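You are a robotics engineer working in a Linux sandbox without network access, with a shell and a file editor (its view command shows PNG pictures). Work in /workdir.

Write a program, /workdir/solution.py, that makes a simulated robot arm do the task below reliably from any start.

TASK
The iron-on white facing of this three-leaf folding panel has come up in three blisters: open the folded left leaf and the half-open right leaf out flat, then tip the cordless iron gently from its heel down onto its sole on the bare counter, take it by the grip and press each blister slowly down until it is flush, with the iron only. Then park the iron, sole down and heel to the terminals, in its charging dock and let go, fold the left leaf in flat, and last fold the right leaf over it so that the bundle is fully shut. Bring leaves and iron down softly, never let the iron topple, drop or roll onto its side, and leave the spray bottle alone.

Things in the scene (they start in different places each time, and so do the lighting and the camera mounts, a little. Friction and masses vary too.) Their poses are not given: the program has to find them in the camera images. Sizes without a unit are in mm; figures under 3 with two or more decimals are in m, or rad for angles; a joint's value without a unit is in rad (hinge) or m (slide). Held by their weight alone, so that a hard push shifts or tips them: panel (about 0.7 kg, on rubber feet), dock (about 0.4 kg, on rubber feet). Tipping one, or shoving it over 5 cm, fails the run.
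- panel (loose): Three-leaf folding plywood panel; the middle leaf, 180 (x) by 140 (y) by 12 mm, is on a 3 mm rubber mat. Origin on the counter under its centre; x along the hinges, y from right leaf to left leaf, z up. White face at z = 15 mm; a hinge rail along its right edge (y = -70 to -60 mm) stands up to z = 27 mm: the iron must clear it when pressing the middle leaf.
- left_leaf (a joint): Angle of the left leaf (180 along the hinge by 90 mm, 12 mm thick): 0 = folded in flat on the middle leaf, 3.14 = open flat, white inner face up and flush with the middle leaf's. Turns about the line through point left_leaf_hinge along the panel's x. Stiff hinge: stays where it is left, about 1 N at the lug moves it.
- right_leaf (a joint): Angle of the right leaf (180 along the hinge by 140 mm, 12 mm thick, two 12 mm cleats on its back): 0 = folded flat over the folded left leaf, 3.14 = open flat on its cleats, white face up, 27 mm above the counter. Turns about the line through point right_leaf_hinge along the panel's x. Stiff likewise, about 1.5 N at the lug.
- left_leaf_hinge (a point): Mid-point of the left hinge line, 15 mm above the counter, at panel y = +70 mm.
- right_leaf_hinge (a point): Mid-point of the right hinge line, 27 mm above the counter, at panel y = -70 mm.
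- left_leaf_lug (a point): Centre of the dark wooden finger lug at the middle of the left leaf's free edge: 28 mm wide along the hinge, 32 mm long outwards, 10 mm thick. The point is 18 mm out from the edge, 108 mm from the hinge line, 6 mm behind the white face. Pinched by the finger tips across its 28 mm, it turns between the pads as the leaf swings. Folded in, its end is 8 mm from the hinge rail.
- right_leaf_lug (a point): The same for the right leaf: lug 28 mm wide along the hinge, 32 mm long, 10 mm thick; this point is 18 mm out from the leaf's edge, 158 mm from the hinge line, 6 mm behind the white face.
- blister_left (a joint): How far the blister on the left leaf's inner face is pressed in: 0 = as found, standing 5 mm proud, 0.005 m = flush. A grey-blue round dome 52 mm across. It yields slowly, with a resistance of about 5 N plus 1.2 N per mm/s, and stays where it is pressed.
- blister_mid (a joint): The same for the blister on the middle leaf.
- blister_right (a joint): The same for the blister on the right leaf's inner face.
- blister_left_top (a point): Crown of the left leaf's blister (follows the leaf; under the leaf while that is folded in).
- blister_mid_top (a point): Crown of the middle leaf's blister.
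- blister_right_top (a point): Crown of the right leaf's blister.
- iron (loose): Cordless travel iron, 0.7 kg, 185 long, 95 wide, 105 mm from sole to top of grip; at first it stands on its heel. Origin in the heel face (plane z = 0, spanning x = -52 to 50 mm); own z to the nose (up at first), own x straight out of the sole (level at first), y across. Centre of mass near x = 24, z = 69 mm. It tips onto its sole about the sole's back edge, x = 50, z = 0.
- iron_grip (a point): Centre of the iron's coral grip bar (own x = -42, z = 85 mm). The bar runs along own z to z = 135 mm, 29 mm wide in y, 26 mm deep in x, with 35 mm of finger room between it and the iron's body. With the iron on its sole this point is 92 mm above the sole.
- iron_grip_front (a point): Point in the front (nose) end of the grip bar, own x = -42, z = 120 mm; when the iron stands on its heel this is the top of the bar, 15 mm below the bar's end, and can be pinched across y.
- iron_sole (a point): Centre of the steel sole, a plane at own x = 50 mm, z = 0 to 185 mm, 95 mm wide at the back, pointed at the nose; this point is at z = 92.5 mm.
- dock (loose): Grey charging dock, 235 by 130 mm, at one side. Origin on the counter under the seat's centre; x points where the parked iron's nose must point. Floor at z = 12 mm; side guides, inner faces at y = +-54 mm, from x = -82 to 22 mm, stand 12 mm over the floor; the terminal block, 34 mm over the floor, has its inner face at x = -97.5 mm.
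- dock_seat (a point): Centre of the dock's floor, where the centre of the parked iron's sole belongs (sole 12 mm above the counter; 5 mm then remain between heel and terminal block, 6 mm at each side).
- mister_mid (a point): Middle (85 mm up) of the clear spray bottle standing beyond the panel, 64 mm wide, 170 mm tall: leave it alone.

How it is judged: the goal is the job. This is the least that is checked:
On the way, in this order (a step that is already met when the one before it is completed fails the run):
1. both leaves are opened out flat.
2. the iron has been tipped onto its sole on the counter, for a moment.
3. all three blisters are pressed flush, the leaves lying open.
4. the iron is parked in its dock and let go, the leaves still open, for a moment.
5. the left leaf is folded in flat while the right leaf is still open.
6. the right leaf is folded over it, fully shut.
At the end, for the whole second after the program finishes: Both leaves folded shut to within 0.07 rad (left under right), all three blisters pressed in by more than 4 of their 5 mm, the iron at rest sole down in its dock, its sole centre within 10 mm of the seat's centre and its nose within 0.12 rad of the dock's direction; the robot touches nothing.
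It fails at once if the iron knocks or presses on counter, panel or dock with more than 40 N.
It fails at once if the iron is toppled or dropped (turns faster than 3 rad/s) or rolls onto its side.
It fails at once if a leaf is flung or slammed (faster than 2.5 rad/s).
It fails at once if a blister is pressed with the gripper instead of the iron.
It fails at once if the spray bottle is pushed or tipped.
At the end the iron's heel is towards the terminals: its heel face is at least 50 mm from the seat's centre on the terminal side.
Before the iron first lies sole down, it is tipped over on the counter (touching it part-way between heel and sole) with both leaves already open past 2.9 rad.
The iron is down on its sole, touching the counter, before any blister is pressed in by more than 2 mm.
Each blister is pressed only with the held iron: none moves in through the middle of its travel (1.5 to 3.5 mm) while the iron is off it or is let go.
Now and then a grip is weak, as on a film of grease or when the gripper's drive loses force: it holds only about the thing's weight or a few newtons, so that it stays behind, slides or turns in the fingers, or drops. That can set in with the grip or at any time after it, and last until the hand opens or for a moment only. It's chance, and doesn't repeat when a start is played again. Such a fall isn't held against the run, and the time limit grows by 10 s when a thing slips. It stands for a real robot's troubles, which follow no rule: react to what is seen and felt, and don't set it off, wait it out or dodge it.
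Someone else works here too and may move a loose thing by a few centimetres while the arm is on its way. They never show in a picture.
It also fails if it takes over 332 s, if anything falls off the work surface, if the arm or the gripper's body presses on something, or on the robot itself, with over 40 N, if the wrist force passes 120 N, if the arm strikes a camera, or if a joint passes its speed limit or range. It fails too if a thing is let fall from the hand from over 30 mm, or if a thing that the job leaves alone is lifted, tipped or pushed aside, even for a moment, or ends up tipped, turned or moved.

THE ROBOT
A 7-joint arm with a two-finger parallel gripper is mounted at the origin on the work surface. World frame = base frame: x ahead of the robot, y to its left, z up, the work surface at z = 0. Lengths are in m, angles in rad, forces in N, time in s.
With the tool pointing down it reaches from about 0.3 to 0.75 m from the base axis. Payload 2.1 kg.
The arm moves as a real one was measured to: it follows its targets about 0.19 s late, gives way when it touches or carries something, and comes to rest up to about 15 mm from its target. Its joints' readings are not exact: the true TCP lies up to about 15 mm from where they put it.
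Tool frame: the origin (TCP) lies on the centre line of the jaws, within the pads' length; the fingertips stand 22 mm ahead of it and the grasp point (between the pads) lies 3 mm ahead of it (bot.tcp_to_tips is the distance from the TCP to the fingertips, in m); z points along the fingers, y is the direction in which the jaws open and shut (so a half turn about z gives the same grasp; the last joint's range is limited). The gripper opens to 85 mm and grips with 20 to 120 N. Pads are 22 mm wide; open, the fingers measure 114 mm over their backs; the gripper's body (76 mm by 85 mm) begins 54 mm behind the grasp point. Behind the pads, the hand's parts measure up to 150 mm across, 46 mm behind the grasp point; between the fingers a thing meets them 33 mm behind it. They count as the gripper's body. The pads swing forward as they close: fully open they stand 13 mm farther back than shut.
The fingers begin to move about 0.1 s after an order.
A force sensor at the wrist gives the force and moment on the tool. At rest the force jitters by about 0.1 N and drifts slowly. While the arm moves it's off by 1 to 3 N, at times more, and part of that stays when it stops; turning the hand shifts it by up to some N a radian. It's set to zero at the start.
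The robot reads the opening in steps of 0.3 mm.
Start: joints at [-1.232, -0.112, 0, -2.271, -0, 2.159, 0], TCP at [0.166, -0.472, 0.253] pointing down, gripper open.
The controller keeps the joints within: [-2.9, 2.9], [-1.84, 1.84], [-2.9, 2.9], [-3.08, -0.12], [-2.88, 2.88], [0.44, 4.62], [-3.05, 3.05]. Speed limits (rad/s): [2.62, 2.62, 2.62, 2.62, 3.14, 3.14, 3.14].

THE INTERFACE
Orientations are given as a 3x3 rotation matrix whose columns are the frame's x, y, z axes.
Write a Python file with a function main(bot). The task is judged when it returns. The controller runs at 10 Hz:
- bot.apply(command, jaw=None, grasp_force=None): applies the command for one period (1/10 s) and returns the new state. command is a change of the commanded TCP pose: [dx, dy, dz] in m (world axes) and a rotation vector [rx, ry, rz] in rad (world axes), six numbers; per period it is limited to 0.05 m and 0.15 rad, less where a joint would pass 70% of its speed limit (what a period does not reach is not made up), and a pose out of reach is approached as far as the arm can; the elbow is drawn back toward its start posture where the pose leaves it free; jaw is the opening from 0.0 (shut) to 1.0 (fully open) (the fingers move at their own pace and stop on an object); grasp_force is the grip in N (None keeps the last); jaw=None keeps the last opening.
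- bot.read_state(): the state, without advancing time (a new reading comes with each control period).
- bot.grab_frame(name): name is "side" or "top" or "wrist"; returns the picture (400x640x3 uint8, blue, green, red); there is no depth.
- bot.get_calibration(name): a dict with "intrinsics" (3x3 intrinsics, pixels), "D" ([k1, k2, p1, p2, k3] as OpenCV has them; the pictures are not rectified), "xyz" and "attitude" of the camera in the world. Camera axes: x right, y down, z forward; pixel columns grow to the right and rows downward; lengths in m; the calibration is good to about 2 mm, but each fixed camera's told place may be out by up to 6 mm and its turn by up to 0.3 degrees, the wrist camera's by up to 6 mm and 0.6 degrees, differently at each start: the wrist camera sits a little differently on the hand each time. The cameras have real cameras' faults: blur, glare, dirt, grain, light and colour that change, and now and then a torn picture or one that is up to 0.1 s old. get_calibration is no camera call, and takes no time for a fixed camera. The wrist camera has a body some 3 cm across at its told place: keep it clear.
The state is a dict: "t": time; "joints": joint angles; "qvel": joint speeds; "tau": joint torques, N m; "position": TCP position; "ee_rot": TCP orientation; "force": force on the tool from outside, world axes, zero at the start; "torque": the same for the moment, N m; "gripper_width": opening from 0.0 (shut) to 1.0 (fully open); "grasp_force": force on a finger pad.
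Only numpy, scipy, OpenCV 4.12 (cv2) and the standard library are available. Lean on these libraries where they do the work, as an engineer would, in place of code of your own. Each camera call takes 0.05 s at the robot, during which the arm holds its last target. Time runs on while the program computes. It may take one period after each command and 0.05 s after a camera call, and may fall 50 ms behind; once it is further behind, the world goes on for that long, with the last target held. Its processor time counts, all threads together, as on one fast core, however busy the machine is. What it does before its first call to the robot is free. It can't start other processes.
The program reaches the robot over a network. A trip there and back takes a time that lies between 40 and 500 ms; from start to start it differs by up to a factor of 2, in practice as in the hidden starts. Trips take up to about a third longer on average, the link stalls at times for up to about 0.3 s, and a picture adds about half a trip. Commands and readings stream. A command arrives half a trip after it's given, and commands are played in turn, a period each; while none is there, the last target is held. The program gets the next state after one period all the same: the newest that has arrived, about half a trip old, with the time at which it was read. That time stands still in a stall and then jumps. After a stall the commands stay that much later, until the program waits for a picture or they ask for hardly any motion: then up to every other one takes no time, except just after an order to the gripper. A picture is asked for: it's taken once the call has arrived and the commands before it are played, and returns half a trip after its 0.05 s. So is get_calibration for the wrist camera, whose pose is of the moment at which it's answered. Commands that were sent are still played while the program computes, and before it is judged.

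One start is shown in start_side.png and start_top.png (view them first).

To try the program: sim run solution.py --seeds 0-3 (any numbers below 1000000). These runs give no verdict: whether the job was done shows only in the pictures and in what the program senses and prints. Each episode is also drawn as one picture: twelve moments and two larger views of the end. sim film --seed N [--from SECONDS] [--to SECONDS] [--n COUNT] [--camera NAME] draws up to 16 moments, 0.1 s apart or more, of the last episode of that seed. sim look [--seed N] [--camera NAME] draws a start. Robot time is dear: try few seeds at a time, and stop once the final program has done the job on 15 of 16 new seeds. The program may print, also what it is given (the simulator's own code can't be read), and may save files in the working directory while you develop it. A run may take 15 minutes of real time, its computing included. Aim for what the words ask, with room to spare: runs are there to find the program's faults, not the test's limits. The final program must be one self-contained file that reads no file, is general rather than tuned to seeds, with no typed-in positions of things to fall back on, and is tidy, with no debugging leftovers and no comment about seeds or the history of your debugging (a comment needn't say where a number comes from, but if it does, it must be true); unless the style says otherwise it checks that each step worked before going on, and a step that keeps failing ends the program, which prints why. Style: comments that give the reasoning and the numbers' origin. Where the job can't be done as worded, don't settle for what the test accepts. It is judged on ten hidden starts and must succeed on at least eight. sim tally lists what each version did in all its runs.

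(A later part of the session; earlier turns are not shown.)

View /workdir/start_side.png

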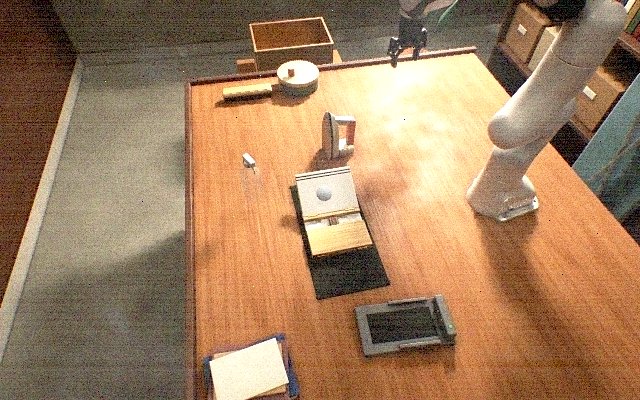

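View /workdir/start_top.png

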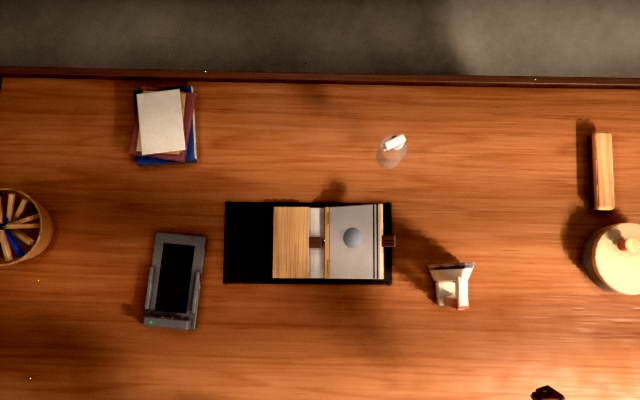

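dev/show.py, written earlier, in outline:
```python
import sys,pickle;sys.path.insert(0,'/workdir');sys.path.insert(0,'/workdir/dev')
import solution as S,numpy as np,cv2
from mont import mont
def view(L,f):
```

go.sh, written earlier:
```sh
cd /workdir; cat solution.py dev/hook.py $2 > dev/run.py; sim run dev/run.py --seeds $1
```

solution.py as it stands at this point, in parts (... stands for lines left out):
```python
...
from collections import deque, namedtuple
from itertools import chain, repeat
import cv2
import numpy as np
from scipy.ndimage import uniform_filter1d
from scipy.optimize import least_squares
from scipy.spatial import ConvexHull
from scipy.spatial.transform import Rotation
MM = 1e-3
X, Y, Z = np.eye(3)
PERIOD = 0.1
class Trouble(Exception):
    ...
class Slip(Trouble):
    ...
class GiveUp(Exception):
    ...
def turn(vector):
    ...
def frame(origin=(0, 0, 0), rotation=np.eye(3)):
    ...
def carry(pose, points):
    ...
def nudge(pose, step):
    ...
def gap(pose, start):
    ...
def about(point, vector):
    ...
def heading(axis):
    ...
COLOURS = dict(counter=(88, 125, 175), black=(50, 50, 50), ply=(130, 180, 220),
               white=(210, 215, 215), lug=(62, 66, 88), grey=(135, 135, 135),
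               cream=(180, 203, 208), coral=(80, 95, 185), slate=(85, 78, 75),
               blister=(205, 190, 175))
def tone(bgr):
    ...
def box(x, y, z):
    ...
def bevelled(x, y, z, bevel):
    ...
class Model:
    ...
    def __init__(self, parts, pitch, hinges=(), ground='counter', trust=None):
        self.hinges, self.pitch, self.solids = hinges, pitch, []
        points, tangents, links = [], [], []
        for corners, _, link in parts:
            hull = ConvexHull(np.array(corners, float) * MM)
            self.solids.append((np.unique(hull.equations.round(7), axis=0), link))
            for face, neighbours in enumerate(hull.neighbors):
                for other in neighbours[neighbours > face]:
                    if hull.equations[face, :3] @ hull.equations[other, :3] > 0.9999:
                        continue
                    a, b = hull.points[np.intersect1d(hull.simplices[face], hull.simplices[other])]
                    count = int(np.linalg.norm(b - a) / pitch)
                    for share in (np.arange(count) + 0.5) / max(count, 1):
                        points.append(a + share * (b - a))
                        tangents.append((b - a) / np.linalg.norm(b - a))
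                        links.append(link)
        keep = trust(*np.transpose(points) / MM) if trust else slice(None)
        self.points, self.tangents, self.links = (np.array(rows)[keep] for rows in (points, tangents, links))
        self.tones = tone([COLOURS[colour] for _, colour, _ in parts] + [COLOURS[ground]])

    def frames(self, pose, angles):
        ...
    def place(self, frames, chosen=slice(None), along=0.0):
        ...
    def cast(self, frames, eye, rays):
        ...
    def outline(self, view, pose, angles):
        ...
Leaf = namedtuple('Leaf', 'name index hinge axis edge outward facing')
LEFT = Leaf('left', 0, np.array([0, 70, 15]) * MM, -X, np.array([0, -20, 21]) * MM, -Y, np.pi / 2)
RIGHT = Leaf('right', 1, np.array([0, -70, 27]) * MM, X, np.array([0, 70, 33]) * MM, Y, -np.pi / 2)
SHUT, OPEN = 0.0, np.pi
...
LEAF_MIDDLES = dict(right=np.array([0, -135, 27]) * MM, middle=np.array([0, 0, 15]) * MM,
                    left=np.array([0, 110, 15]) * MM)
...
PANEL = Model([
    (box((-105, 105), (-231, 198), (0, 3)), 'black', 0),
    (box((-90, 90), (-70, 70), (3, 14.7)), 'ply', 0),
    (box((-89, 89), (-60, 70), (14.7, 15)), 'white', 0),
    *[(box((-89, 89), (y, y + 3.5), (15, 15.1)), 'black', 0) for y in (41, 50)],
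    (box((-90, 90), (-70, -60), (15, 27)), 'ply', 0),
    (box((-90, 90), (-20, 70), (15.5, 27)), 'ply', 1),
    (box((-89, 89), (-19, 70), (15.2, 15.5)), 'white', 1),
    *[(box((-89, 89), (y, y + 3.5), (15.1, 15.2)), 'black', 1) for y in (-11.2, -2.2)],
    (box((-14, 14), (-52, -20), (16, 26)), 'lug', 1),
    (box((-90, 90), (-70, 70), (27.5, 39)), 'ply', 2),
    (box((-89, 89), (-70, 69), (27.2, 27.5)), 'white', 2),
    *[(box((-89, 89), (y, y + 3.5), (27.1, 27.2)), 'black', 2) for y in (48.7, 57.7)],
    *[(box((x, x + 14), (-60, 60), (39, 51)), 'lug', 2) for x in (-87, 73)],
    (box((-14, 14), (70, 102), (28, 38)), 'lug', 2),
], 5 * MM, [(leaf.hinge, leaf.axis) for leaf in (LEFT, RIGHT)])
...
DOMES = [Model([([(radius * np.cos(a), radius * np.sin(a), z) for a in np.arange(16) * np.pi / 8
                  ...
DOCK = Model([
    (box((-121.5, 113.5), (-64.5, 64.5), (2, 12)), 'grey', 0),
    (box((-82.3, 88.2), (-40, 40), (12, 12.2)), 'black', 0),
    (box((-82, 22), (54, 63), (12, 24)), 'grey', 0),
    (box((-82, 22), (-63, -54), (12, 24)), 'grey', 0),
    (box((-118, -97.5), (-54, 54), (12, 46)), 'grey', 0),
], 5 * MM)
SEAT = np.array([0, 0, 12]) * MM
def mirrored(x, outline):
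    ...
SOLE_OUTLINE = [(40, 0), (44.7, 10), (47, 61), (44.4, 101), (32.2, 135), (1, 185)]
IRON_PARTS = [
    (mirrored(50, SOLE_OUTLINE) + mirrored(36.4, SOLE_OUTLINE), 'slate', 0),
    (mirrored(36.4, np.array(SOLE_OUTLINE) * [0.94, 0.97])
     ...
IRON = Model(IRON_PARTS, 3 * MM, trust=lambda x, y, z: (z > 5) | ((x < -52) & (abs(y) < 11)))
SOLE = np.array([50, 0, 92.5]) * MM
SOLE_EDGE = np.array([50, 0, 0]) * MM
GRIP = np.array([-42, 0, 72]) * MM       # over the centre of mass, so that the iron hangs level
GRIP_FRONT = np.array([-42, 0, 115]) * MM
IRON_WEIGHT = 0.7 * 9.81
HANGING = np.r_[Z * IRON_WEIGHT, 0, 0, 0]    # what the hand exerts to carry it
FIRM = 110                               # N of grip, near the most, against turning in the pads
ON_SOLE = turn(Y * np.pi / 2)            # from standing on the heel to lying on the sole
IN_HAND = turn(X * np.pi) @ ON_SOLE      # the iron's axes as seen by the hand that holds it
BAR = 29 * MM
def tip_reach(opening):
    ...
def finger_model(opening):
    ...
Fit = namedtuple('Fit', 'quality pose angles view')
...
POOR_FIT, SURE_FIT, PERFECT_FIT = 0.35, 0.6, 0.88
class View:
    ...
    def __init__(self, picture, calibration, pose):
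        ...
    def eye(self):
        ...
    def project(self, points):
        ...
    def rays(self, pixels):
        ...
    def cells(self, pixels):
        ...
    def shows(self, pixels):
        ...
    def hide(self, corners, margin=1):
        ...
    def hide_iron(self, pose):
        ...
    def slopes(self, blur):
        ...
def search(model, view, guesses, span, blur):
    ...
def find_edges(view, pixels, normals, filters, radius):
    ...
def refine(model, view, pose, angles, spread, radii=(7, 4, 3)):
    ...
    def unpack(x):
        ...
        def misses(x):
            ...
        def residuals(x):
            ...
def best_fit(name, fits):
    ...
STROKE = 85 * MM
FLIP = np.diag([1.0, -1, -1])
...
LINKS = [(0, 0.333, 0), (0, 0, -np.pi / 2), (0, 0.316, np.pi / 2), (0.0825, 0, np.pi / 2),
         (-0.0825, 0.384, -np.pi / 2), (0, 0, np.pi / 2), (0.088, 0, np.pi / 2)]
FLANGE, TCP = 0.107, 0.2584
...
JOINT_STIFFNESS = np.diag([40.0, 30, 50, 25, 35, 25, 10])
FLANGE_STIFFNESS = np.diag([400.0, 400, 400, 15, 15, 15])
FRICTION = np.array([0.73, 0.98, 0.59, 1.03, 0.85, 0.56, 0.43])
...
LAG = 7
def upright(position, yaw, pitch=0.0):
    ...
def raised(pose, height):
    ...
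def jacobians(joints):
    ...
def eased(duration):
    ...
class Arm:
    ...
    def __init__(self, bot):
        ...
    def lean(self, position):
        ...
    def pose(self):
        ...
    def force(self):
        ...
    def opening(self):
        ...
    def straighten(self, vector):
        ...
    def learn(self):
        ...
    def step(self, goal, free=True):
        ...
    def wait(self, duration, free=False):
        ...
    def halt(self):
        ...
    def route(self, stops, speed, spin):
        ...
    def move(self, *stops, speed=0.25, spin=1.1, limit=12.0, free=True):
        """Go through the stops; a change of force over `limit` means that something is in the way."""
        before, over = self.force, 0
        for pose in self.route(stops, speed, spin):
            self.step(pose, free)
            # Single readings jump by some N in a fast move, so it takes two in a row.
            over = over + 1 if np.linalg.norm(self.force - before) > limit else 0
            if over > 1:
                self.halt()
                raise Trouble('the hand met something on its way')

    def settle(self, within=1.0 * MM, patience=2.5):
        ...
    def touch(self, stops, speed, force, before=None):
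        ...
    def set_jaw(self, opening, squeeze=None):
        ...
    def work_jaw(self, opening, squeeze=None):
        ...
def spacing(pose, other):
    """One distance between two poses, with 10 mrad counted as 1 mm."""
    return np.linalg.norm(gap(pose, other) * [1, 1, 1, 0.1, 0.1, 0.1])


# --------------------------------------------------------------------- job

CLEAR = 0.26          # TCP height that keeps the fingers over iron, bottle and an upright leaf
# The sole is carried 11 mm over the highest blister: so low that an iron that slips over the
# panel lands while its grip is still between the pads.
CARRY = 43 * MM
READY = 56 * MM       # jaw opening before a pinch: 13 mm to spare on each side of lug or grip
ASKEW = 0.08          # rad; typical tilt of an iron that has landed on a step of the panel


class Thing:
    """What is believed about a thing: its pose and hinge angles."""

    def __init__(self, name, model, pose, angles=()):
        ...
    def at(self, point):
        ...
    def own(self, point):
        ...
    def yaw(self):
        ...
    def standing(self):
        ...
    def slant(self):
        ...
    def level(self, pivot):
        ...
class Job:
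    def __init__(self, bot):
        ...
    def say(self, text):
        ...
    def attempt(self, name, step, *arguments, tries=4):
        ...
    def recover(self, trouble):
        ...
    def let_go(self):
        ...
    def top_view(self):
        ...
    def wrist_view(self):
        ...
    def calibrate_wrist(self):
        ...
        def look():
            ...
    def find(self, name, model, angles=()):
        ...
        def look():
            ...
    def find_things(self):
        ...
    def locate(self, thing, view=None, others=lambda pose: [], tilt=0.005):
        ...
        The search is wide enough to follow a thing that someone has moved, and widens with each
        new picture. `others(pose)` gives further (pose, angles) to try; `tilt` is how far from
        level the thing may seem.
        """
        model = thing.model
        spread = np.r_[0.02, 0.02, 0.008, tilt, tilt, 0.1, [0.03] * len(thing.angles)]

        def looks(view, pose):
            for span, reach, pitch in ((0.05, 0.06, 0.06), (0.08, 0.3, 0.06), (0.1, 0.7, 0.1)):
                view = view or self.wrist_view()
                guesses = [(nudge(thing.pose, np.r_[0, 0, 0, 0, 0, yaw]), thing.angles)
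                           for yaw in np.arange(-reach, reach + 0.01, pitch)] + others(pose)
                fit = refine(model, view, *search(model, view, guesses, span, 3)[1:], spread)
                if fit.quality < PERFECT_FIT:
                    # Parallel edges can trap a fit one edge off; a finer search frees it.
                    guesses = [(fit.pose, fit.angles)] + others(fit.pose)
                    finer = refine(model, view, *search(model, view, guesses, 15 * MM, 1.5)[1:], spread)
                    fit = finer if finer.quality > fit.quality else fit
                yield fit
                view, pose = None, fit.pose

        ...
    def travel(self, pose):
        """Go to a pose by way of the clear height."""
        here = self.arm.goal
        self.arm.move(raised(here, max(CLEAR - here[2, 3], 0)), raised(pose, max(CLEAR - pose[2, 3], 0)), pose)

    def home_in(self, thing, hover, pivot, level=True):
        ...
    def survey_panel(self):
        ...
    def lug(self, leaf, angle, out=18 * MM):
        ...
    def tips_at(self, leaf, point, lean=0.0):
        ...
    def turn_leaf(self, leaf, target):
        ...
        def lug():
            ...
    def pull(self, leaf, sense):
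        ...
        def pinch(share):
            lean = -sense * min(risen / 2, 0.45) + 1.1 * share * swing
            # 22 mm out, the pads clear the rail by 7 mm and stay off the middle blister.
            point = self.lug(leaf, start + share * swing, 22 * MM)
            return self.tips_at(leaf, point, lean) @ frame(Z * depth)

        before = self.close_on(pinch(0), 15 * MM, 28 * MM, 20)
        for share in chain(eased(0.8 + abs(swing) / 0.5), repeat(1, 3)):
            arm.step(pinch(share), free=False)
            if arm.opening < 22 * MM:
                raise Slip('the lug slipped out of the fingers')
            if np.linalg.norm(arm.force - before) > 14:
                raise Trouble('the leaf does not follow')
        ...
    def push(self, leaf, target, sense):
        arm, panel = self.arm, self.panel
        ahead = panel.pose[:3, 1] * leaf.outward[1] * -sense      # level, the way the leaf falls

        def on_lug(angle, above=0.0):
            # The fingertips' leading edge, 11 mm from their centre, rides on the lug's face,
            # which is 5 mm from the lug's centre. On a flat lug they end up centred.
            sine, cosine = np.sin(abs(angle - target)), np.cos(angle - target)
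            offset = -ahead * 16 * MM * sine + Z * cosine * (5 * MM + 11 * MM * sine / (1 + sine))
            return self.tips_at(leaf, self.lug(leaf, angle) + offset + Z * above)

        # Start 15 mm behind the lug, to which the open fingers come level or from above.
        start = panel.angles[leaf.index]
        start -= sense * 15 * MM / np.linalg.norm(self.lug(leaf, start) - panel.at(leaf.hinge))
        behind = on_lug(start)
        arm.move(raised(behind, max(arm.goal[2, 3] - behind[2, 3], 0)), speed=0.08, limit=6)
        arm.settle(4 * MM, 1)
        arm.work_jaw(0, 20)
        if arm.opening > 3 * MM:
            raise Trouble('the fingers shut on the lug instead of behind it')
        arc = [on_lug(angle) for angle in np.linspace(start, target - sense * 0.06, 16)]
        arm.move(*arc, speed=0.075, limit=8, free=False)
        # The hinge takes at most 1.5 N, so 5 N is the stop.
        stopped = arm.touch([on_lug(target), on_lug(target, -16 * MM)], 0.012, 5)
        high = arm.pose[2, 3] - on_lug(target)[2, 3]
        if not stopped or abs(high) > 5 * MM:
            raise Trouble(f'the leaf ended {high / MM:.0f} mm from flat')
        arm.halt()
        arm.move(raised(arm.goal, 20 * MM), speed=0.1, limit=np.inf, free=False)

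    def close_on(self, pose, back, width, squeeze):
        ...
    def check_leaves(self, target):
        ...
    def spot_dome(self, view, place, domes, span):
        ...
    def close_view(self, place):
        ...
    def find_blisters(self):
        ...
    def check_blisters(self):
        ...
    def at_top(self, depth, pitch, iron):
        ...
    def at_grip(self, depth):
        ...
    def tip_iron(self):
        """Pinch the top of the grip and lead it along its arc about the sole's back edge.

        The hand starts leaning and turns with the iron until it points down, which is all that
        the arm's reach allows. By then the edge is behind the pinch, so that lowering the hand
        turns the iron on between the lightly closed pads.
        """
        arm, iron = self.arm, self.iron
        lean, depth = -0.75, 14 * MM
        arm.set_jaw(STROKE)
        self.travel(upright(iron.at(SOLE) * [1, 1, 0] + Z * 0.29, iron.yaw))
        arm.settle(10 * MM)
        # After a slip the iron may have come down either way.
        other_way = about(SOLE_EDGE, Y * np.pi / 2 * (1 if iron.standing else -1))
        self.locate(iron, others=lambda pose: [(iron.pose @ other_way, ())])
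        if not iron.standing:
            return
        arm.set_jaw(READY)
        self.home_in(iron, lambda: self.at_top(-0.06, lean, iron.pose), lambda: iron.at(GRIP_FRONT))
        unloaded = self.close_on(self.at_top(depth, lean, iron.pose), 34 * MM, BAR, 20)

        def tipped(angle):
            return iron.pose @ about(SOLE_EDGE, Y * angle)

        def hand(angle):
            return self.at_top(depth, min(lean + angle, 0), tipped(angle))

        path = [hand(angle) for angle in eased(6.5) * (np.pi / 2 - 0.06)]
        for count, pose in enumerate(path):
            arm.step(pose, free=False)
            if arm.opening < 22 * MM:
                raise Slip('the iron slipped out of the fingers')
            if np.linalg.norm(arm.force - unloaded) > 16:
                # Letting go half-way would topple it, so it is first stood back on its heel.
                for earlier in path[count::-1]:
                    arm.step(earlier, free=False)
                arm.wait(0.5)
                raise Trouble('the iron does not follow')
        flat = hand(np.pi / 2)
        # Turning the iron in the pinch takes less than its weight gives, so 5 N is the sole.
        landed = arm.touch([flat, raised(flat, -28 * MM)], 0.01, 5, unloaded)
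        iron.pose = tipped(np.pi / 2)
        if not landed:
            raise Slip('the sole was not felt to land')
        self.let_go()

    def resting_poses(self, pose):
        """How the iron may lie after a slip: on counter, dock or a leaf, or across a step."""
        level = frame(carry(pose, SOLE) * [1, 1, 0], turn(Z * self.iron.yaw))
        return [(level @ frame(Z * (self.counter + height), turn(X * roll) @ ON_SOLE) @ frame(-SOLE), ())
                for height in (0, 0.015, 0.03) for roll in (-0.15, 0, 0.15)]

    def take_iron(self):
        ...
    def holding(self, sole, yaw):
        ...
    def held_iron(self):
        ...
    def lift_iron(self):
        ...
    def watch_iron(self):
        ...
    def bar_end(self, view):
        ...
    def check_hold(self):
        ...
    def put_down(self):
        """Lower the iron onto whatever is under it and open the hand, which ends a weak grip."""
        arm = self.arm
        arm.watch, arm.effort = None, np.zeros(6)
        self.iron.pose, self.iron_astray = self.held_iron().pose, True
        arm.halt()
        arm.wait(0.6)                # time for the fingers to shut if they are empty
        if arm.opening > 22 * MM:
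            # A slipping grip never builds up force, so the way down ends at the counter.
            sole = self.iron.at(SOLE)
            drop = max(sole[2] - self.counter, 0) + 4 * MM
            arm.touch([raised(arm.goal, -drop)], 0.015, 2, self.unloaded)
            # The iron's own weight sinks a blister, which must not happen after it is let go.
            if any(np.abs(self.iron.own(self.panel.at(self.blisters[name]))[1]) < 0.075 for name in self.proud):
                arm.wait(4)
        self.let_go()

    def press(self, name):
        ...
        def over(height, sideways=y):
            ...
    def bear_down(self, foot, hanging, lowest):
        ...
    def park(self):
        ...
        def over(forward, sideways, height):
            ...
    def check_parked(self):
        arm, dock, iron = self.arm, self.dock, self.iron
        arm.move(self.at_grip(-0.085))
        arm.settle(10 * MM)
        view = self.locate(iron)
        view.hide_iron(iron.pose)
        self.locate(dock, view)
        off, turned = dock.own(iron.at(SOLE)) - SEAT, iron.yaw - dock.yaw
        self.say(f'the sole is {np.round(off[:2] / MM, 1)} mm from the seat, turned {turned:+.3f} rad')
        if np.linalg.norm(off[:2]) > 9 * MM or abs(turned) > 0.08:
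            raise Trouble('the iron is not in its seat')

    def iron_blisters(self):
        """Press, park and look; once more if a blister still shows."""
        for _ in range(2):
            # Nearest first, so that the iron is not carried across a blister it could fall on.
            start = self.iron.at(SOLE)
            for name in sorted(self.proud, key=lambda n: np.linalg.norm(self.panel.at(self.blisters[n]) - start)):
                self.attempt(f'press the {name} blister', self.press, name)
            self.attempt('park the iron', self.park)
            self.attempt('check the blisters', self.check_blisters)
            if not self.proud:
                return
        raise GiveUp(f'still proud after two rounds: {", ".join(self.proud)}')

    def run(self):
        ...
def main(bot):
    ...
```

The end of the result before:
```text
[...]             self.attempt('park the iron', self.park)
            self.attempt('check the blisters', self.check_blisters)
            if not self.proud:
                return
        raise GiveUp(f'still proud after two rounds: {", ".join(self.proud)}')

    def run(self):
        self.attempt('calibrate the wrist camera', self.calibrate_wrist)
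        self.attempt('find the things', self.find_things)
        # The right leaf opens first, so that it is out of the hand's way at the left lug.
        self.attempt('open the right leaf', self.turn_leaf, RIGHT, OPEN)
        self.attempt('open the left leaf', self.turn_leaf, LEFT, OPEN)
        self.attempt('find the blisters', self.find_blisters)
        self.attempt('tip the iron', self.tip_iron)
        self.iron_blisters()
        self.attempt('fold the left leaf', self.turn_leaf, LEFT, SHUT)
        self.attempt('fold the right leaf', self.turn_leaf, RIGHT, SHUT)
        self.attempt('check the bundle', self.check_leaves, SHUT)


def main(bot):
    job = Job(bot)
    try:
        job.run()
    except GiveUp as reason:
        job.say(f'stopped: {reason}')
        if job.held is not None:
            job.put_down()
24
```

```bash
cd /workdir && python3 - <<'E'
exec(open('/workdir/dev/ed.py').read())
rep("""# The sole is carried 11 mm over the highest blister: so low that an iron that slips over the
# panel lands while its grip is still between the pads.
CARRY = 43 * MM
""","""CARRY = 43 * MM       # sole height, just 11 mm over the highest blister so that a fall is short
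""")
rep("""ASKEW = 0.08 ""","""EMPTY = 22 * MM       # jaws that close further than this hold neither lug (28 mm) nor grip (29 mm)
ASKEW = 0.08 """)
rep("arm.opening < 22 * MM","arm.opening < EMPTY");rep("arm.opening > 22 * MM","arm.opening > EMPTY")
rep('''        """Go through the stops; a change of force over `limit` means that something is in the way."""
''','''        """Go through the stops; a change of force over `limit` means that something is in the way.

        The reading is off by 1 to 3 N in motion, at times more, so slow moves near things use
        limits of 4 to 8 N and fast ones 12 N.
        """
''')
rep("# The hinge takes at most 1.5 N, so 5 N is the stop.","# A hinge takes about 1.5 N at most, so 5 N is the stop. 5 mm at the lug is under 0.05 rad.")
rep("# Turning the iron in the pinch takes less than its weight gives, so 5 N is the sole.","# The iron turns in the light pinch with less than 5 N, so that much is the sole landing.")
rep("""            if np.linalg.norm(arm.force - unloaded) > 16:
""","""            if np.linalg.norm(arm.force - unloaded) > 16:     # over twice the iron's weight
""")
rep("""            if np.linalg.norm(arm.force - before) > 14:
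""","""            if np.linalg.norm(arm.force - before) > 14:       # twice the panel's weight
""")
rep("""        if np.linalg.norm(off[:2]) > 9 * MM or""","""        # 10 mm and 0.12 rad are allowed. Against the terminal block, this read 3 mm too far forward.
        if np.linalg.norm(off[:2]) > 9 * MM or""")
rep("""            # The iron's own weight sinks a blister, which must not happen after it is let go.
            if any(np.abs(self.iron.own(self.panel.at(self.blisters[name]))[1]) < 0.075 for name in self.proud):
                arm.wait(4)
""","""            # The iron's 6.9 N sink a blister under it in about 3 s; it must be held until then.
            aside = [self.iron.own(self.panel.at(self.blisters[name]))[1] for name in self.proud]
            if np.any(np.abs(aside) < 75 * MM):      # half of the sole plus half of a blister
                arm.wait(4)
""")
rep("""            # A slipping grip never builds up force, so the way down ends at the counter.
""","""            # A weak grip may slide without building up force, so the way ends at the counter.
""")
rep("""            start = self.iron.at(SOLE)
            for name in sorted(self.proud, key=lambda n: np.linalg.norm(self.panel.at(self.blisters[n]) - start)):
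""","""            start = self.panel.own(self.iron.at(SOLE))
            for name in sorted(self.proud, key=lambda name: abs(self.blisters[name][1] - start[1])):
""")
rep("""        self.arm.move(raised(here, max(CLEAR - here[2, 3], 0)), raised(pose, max(CLEAR - pose[2, 3], 0)), pose)
""","""        self.arm.move(*(raised(end, max(CLEAR - end[2, 3], 0)) for end in (here, pose)), pose)
""")
rep("""        self.points, self.tangents, self.links = (np.array(rows)[keep] for rows in (points, tangents, links))
""","""        self.points, self.tangents = np.array(points)[keep], np.array(tangents)[keep]
        self.links = np.array(links)[keep]
""")
save()
E
awk 'length>100{print FNR": "$0}' solution.py
```

```text
307:         return np.c_[pixels, np.ones(len(pixels))] @ (self.pose[:3, :3] @ np.linalg.inv(self.matrix)).T
505:         """Move the trim against the distance from the recent path, which lag alone doesn't cause."""
511:         share = np.clip((behind * scale) @ (travel * scale) / (np.sum((travel * scale) ** 2) + 1e-9), 0, 1)
546:         knots = np.array([np.r_[pose[:3, 3], Rotation.from_matrix(pose[:3, :3] @ FLIP).as_euler('ZYX')]
583:         """Go slowly through the stops until the upward force has grown by `force`. True if it has."""
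644:         """The rotation vector that would set the thing level on its base, or the iron on its sole."""
752:             return refine(model, view, *search(model, view, guesses, 0.11, 2)[1:], spread, (4, 3, 2))
780:                     finer = refine(model, view, *search(model, view, guesses, 15 * MM, 1.5)[1:], spread)
823:         view = self.locate(panel, others=lambda pose: [(pose, angles) for angles in sweep], tilt=0.02)
834:         return self.panel.at(carry(about(leaf.hinge, leaf.axis * angle), leaf.edge + leaf.outward * out))
852:         # An upright leaf shows only its edge from here, but is only pushed, which needs no precision.
921:         """Come in along the fingers from `back` away and pinch. Returns the force before pinching."""
981:         return upright(carry(iron, GRIP_FRONT), self.iron.yaw, pitch) @ frame(Z * (depth - tip_reach(BAR)))
1036:         return [(level @ frame(Z * (self.counter + height), turn(X * roll) @ ON_SOLE) @ frame(-SOLE), ())
1130:         arm.move(over(CARRY, panel.own(self.held_iron().at(SOLE))[1]), over(CARRY), speed=0.13, limit=6)
1144:         self.held = np.linalg.inv(arm.pose) @ raised(iron.pose, panel.at(foot)[2] - iron.at(SOLE)[2])
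1165:             push = np.clip(push + np.clip(0.15 * (force - 19 * Z), -0.4, 0.8), [-8, -8, -28], [8, 8, 0])
1176:                 _, across, along = self.held_iron().own(centre + np.cross(Z, moment) / force[2]) - SOLE
1225:         self.say(f'the sole is {np.round(off[:2] / MM, 1)} mm from the seat, turned {turned:+.3f} rad')
1226:         # 10 mm and 0.12 rad are allowed. Against the terminal block, this read 3 mm too far forward.
```

```bash
cd /workdir && python3 - <<'E'
exec(open('/workdir/dev/ed.py').read())
rep("""        return np.c_[pixels, np.ones(len(pixels))] @ (self.pose[:3, :3] @ np.linalg.inv(self.matrix)).T
""","""        backward = self.pose[:3, :3] @ np.linalg.inv(self.matrix)
        return np.c_[pixels, np.ones(len(pixels))] @ backward.T
""")
rep("Move the trim against the distance from the recent path, which lag alone doesn't cause.","Trim away the distance from the recent path, which lag alone doesn't cause.")
rep("""        share = np.clip((behind * scale) @ (travel * scale) / (np.sum((travel * scale) ** 2) + 1e-9), 0, 1)
""","""        weighted = travel * scale ** 2
        share = np.clip(behind @ weighted / (travel @ weighted + 1e-9), 0, 1)
""")
rep("""        knots = np.array([np.r_[pose[:3, 3], Rotation.from_matrix(pose[:3, :3] @ FLIP).as_euler('ZYX')]
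                          for pose in (self.goal, *stops)])
""","""        poses = np.array([self.goal, *stops])
        knots = np.c_[poses[:, :3, 3], Rotation.from_matrix(poses[:, :3, :3] @ FLIP).as_euler('ZYX')]
""".replace("        knots = np.c_[poses[:, :3, 3], Rotation.from_matrix(poses[:, :3, :3] @ FLIP).as_euler('ZYX')]","        angles = Rotation.from_matrix(poses[:, :3, :3] @ FLIP).as_euler('ZYX')\n        knots = np.c_[poses[:, :3, 3], angles]"))
rep("Go slowly through the stops until the upward force has grown by `force`. True if it has.","Go through the stops until the upward force has grown by `force`. True if it has.")
rep("The rotation vector that would set the thing level on its base, or the iron on its sole.","The rotation vector that would level the thing on its base, or the iron on its sole.")
rep("""            return refine(model, view, *search(model, view, guesses, 0.11, 2)[1:], spread, (4, 3, 2))
""","""            _, pose, found = search(model, view, guesses, 0.11, 2)
            return refine(model, view, pose, found, spread, (4, 3, 2))
""")
rep("""        def looks(view, pose):
""","""        def fit_to(view, guesses, span, blur):
            _, pose, angles = search(model, view, guesses, span, blur)
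            return refine(model, view, pose, angles, spread)

        def looks(view, pose):
""")
rep("fit = refine(model, view, *search(model, view, guesses, span, 3)[1:], spread)","fit = fit_to(view, guesses, span, 3)")
rep("""                    guesses = [(fit.pose, fit.angles)] + others(fit.pose)
                    finer = refine(model, view, *search(model, view, guesses, 15 * MM, 1.5)[1:], spread)
""","""                    finer = fit_to(view, [(fit.pose, fit.angles)] + others(fit.pose), 15 * MM, 1.5)
""")
rep("""        view = self.locate(panel, others=lambda pose: [(pose, angles) for angles in sweep], tilt=0.02)
""","""        view = self.locate(panel, others=lambda pose: [(pose, each) for each in sweep], tilt=0.02)
""")
rep("""        return self.panel.at(carry(about(leaf.hinge, leaf.axis * angle), leaf.edge + leaf.outward * out))
""","""        swung = about(leaf.hinge, leaf.axis * angle)
        return self.panel.at(carry(swung, leaf.edge + leaf.outward * out))
""")
rep("# An upright leaf shows only its edge from here, but is only pushed, which needs no precision.","# An upright leaf shows only its edge from here, but pushing it needs no precision.")
rep("Come in along the fingers from `back` away and pinch. Returns the force before pinching.","Come in along the fingers from `back` away and pinch. Returns the force just before.")
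rep("""        return upright(carry(iron, GRIP_FRONT), self.iron.yaw, pitch) @ frame(Z * (depth - tip_reach(BAR)))
""","""        hand = upright(carry(iron, GRIP_FRONT), self.iron.yaw, pitch)
        return hand @ frame(Z * (depth - tip_reach(BAR)))
""")
rep("""        level = frame(carry(pose, SOLE) * [1, 1, 0], turn(Z * self.iron.yaw))
        return [(level @ frame(Z * (self.counter + height), turn(X * roll) @ ON_SOLE) @ frame(-SOLE), ())
""","""        ground = frame([*carry(pose, SOLE)[:2], self.counter], turn(Z * self.iron.yaw))
        return [(ground @ frame(Z * height, turn(X * roll) @ ON_SOLE) @ frame(-SOLE), ())
""")
rep("""        arm.move(over(CARRY, panel.own(self.held_iron().at(SOLE))[1]), over(CARRY), speed=0.13, limit=6)
""","""        in_line = over(CARRY, panel.own(self.held_iron().at(SOLE))[1])
        arm.move(in_line, over(CARRY), speed=0.13, limit=6)
""")
rep("""        self.held = np.linalg.inv(arm.pose) @ raised(iron.pose, panel.at(foot)[2] - iron.at(SOLE)[2])
""","""        on_facing = raised(iron.pose, panel.at(foot)[2] - iron.at(SOLE)[2])
        self.held = np.linalg.inv(arm.pose) @ on_facing
""")
rep("""            push = np.clip(push + np.clip(0.15 * (force - 19 * Z), -0.4, 0.8), [-8, -8, -28], [8, 8, 0])
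""","""            # Joint friction swallows part of the push, so it may go up to 28 N.
            push = push + np.clip(0.15 * (force - 19 * Z), -0.4, 0.8)
            push = np.clip(push, [-8, -8, -28], [8, 8, 0])
""")
rep("""                _, across, along = self.held_iron().own(centre + np.cross(Z, moment) / force[2]) - SOLE
""","""                pressure = centre + np.cross(Z, moment) / force[2]
                _, across, along = self.held_iron().own(pressure) - SOLE
""")
rep("""f'the sole is {np.round(off[:2] / MM, 1)} mm from the seat, turned {turned:+.3f} rad'""","""f'the sole is {np.round(off[:2] / MM, 1)} mm and {turned:+.3f} rad off the seat'""")
rep("# 10 mm and 0.12 rad are allowed. Against the terminal block, this read 3 mm too far forward.","# 10 mm and 0.12 rad are allowed. Tried against the terminal block, this errs forward.")
save()
E
awk 'length>100{print FNR": "$0}' solution.py; bash dev/go.sh 0,3,12,13 2>&1
```

```text
seed 0: ran (208.46 s, 8.72 s of it while the program computed)
  peaks (forces smoothed over 0.04 s; joint_speed as a share of its limit): {'wrist_N': 12.55, 'joint_speed': 0.54}
  printed:
      0.0 s  calibrate the wrist camera: done
      0.0 s  find the things: done
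     17.4 s  open the right leaf: done
     47.5 s  open the left leaf: done
     57.8 s  find the blisters: done
     79.5 s  tip the iron: done
     98.7 s  the right blister sank 5.5 mm
     99.3 s  press the right blister: done
    109.4 s  the middle blister sank 5.6 mm
    110.2 s  press the middle blister: done
    120.0 s  the left blister sank 5.7 mm
    120.8 s  press the left blister: done
    133.8 s  the sole is [ 1.4 -3.3] mm and +0.005 rad off the seat
    133.8 s  park the iron: done
    145.0 s  check the blisters: done
    172.0 s  fold the left leaf: done
    203.2 s  fold the right leaf: done
    206.9 s  check the bundle: done
    log /workdir/data/r_17976_860.pkl
seed 3: ran (184.62 s, 5.38 s of it while the program computed)
  peaks (forces smoothed over 0.04 s; joint_speed as a share of its limit): {'wrist_N': 12.13, 'joint_speed': 0.61}; upsets: ['iron was moved 25 mm at 4.4 s']
  printed:
      0.0 s  calibrate the wrist camera: done
      0.0 s  find the things: done
     16.4 s  open the right leaf: done
     43.7 s  open the left leaf: done
     47.1 s  find the blisters: done
     68.5 s  tip the iron: done
     87.7 s  the right blister sank 5.6 mm
     88.2 s  press the right blister: done
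     98.2 s  the middle blister sank 5.5 mm
     99.0 s  press the middle blister: done
    108.1 s  the left blister sank 5.6 mm
    108.9 s  press the left blister: done
    120.9 s  the sole is [ 2.7 -1.9] mm and -0.005 rad off the seat
    120.9 s  park the iron: done
    124.6 s  check the blisters: done
    150.3 s  fold the left leaf: done
    179.7 s  fold the right leaf: done
    183.1 s  check the bundle: done
    log /workdir/data/r_17957_19.pkl
seed 12: ran (187.04 s, 5.92 s of it while the program computed)
  peaks (forces smoothed over 0.04 s; joint_speed as a share of its limit): {'wrist_N': 12.62, 'joint_speed': 0.67}
  printed:
      0.0 s  calibrate the wrist camera: done
      0.0 s  find the things: done
     16.8 s  open the right leaf: done
     46.2 s  open the left leaf: done
     49.5 s  find the blisters: done
     71.1 s  tip the iron: done
     88.8 s  the right blister sank 5.5 mm
     89.4 s  press the right blister: done
     99.6 s  the middle blister sank 5.5 mm
    100.4 s  press the middle blister: done
    109.8 s  the left blister sank 5.7 mm
    110.6 s  press the left blister: done
    124.6 s  the sole is [ 1.9 -1.1] mm and -0.002 rad off the seat
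    124.6 s  park the iron: done
    127.5 s  check the blisters: done
    153.5 s  fold the left leaf: done
    182.3 s  fold the right leaf: done
    185.6 s  check the bundle: done
    log /workdir/data/r_17960_677.pkl
seed 13: ran (197.62 s, 5.58 s of it while the program computed)
  peaks (forces smoothed over 0.04 s; joint_speed as a share of its limit): {'wrist_N': 12.64, 'joint_speed': 0.66}; upsets: ['iron was moved 32 mm at 9.8 s']
  printed:
      0.0 s  calibrate the wrist camera: done
      0.0 s  find the things: done
     16.5 s  open the right leaf: done
     48.3 s  open the left leaf: done
     53.8 s  find the blisters: done
     75.6 s  tip the iron: done
     94.3 s  the right blister sank 5.7 mm
     94.9 s  press the right blister: done
    105.5 s  the middle blister sank 5.6 mm
    106.3 s  press the middle blister: done
    115.4 s  the left blister sank 5.7 mm
    116.2 s  press the left blister: done
    130.6 s  the sole is [ 3.7 -0.1] mm and -0.003 rad off the seat
    130.6 s  park the iron: done
    134.1 s  check the blisters: done
    160.5 s  fold the left leaf: done
    192.4 s  fold the right leaf: done
    196.1 s  check the bundle: done
    log /workdir/data/r_17965_990.pkl
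seed 0 drawn, picture: /workdir/pics/film_31_0.png
seed 3 drawn, picture: /workdir/pics/film_31_3.png
seed 12 drawn, picture: /workdir/pics/film_31_12.png
seed 13 drawn, picture: /workdir/pics/film_31_13.png
4 run
```

```bash
cd /workdir/dev && cat > t11.py <<'E'
from show import *
from solution import *
ims=[]
for fn in sys.argv[1:]:
    L=pickle.load(open(fn,'rb'));best={}
    sv=[f for f in L['fits'] if 'survey' in f['who']]
    a=[f for f in sv if 'find_bl' in f['who']][-1]
    print(fn[-12:],'panel drift',((sv[-1]['pose']-a['pose'])[:2,3]*1000).round(1),'final angles',sv[-1]['angles'],'min q',{m:round(min(max(g['q'] for g in L['fits'] if g['model']==m and abs(g['t']-f['t'])<1.5) for f in L['fits'] if f['model']==m),2) for m in ('PANEL','IRON','DOCK')})
    for w in ('pull<','tip_iron<','move<push','move<travel','close_on'):
        F=np.array([np.linalg.norm(s['force']) for s in L['steps'] if s['who'].startswith(w) or w=='close_on' and s['who'].startswith('move<close_on')]);print('  ',w,F.max().round(1),end='')
    q=np.array([s['joints'] for s in L['steps']]);print('\n  ',q.min(0),q.max(0))
    for f in L['fits']:
        if 'close_view' in f['who']: best[f['view']]=f
    for f in best.values():
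        v=view(L,f)
        print('   close',np.round([search(DOMES[0],v,[(f['pose']@frame(m),())],35*MM,1.5)[0] for m in LEAF_MIDDLES.values()],2),round(f['q'],2));ims.append(v.picture)
if ims: mont(ims,3,'/workdir/m.png')
E
python3 t11.py ../data/r_17976_860.pkl ../data/r_17957_19.pkl ../data/r_17960_677.pkl ../data/r_17965_990.pkl; cd ..; sim film --seed 13 --from 62 --to 77 --n 16 --camera side
```

View /workdir/m.png

```text
picture: /workdir/pics/part_4_13.png
Traceback (most recent call last):
  File "/workdir/dev/t11.py", line 7, in <module>
    a=[f for f in sv if 'find_bl' in f['who']][-1]
      ~~~~~~~~~~~~~~~~~~~~~~~~~~~~~~~~~~~~~~~~^^^^
IndexError: list index out of range
```

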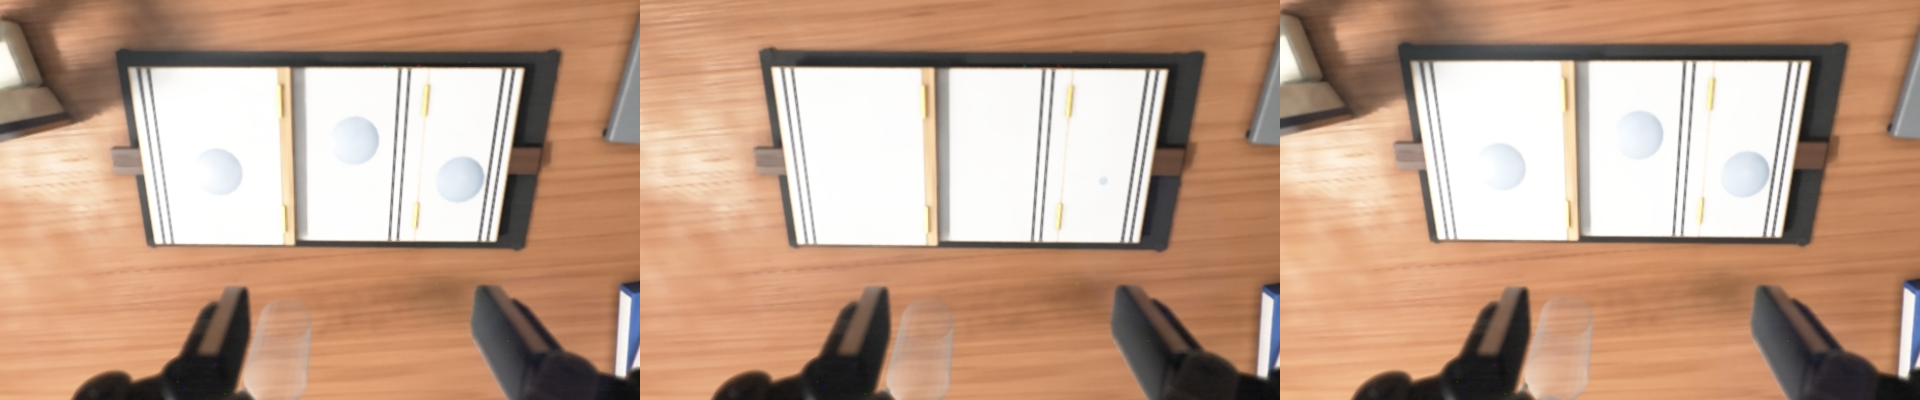

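```bash
cd /workdir/dev && sed -i 's/len(n)<4/len(n)<8/' hook.py && python3 - <<'E'
t=open('t11.py').read()
t=t.replace("sv=[f for f in L['fits'] if 'survey' in f['who']]","sv=[f for f in L['fits'] if f['model']=='PANEL' and f['hand'][2,3]>.27]")
t=t.replace("a=[f for f in sv if 'find_bl' in f['who']][-1]","a=[f for f in sv if f['t']>30][0]")
t=t.replace("if 'close_view' in f['who']:","if f['model']=='PANEL' and abs(S.heading(f['hand'][:3,0]))<.5 and f['hand'][2,3]<.2 and min(L['steps'],key=lambda s:abs(s['t']-f['t']))['gripper_width']>.9:")
open('t11.py','w').write(t)
E
python3 t11.py ../data/r_17976_860.pkl ../data/r_17957_19.pkl ../data/r_17960_677.pkl ../data/r_17965_990.pkl
```

View /workdir/m.png

View /workdir/pics/part_4_13.png

```text
7976_860.pkl panel drift [-16.1   3.7] final angles [0.    0.005] min q {'PANEL': np.float64(0.66), 'IRON': np.float64(0.54), 'DOCK': np.float64(0.9)}
   pull< 5.2   tip_iron< 3.2   move<push 7.8   move<travel 3.4   close_on 2.7
   [-1.232 -0.364 -0.48  -2.653 -1.04   1.827 -2.405] [ 0.678  0.598  0.505 -1.722  1.608  2.769  2.408]
   close [0.7  0.88 0.  ] 0.88
   close [0.82 0.82 0.74] 0.87
   close [0.   0.61 0.66] 0.83
   close [0.15 0.17 0.  ] 0.88
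   close [0.08 0.2  0.27] 0.87
   close [0.   0.14 0.2 ] 0.87
17957_19.pkl panel drift [-11.1   5.2] final angles [0.    0.007] min q {'PANEL': np.float64(0.72), 'IRON': np.float64(0.73), 'DOCK': np.float64(0.91)}
   pull< 4.3   tip_iron< 2.3   move<push 8.0   move<travel 3.0   close_on 2.4
   [-1.232 -0.407 -0.518 -2.728 -1.177  1.924 -2.493] [ 0.67   0.624  0.398 -1.634  1.928  2.905  2.431]
7960_677.pkl panel drift [-4.7  2.3] final angles [0.001 0.011] min q {'PANEL': np.float64(0.79), 'IRON': np.float64(0.72), 'DOCK': np.float64(0.85)}
   pull< 7.0   tip_iron< 2.5   move<push 7.6   move<travel 2.9   close_on 2.1
   [-1.232 -0.426 -0.687 -2.699 -1.062  1.846 -2.457] [ 0.665  0.672  0.499 -1.551  2.014  2.97   2.44 ]
7965_990.pkl panel drift [-10.9   3.3] final angles [0.    0.017] min q {'PANEL': np.float64(0.71), 'IRON': np.float64(0.72), 'DOCK': np.float64(0.97)}
   pull< 4.8   tip_iron< 2.9   move<push 7.3   move<travel 3.0   close_on 2.8
   [-1.232 -0.363 -0.671 -2.705 -1.004  1.836 -2.431] [ 0.702  0.662  0.496 -1.561  1.977  2.953  2.361]
```

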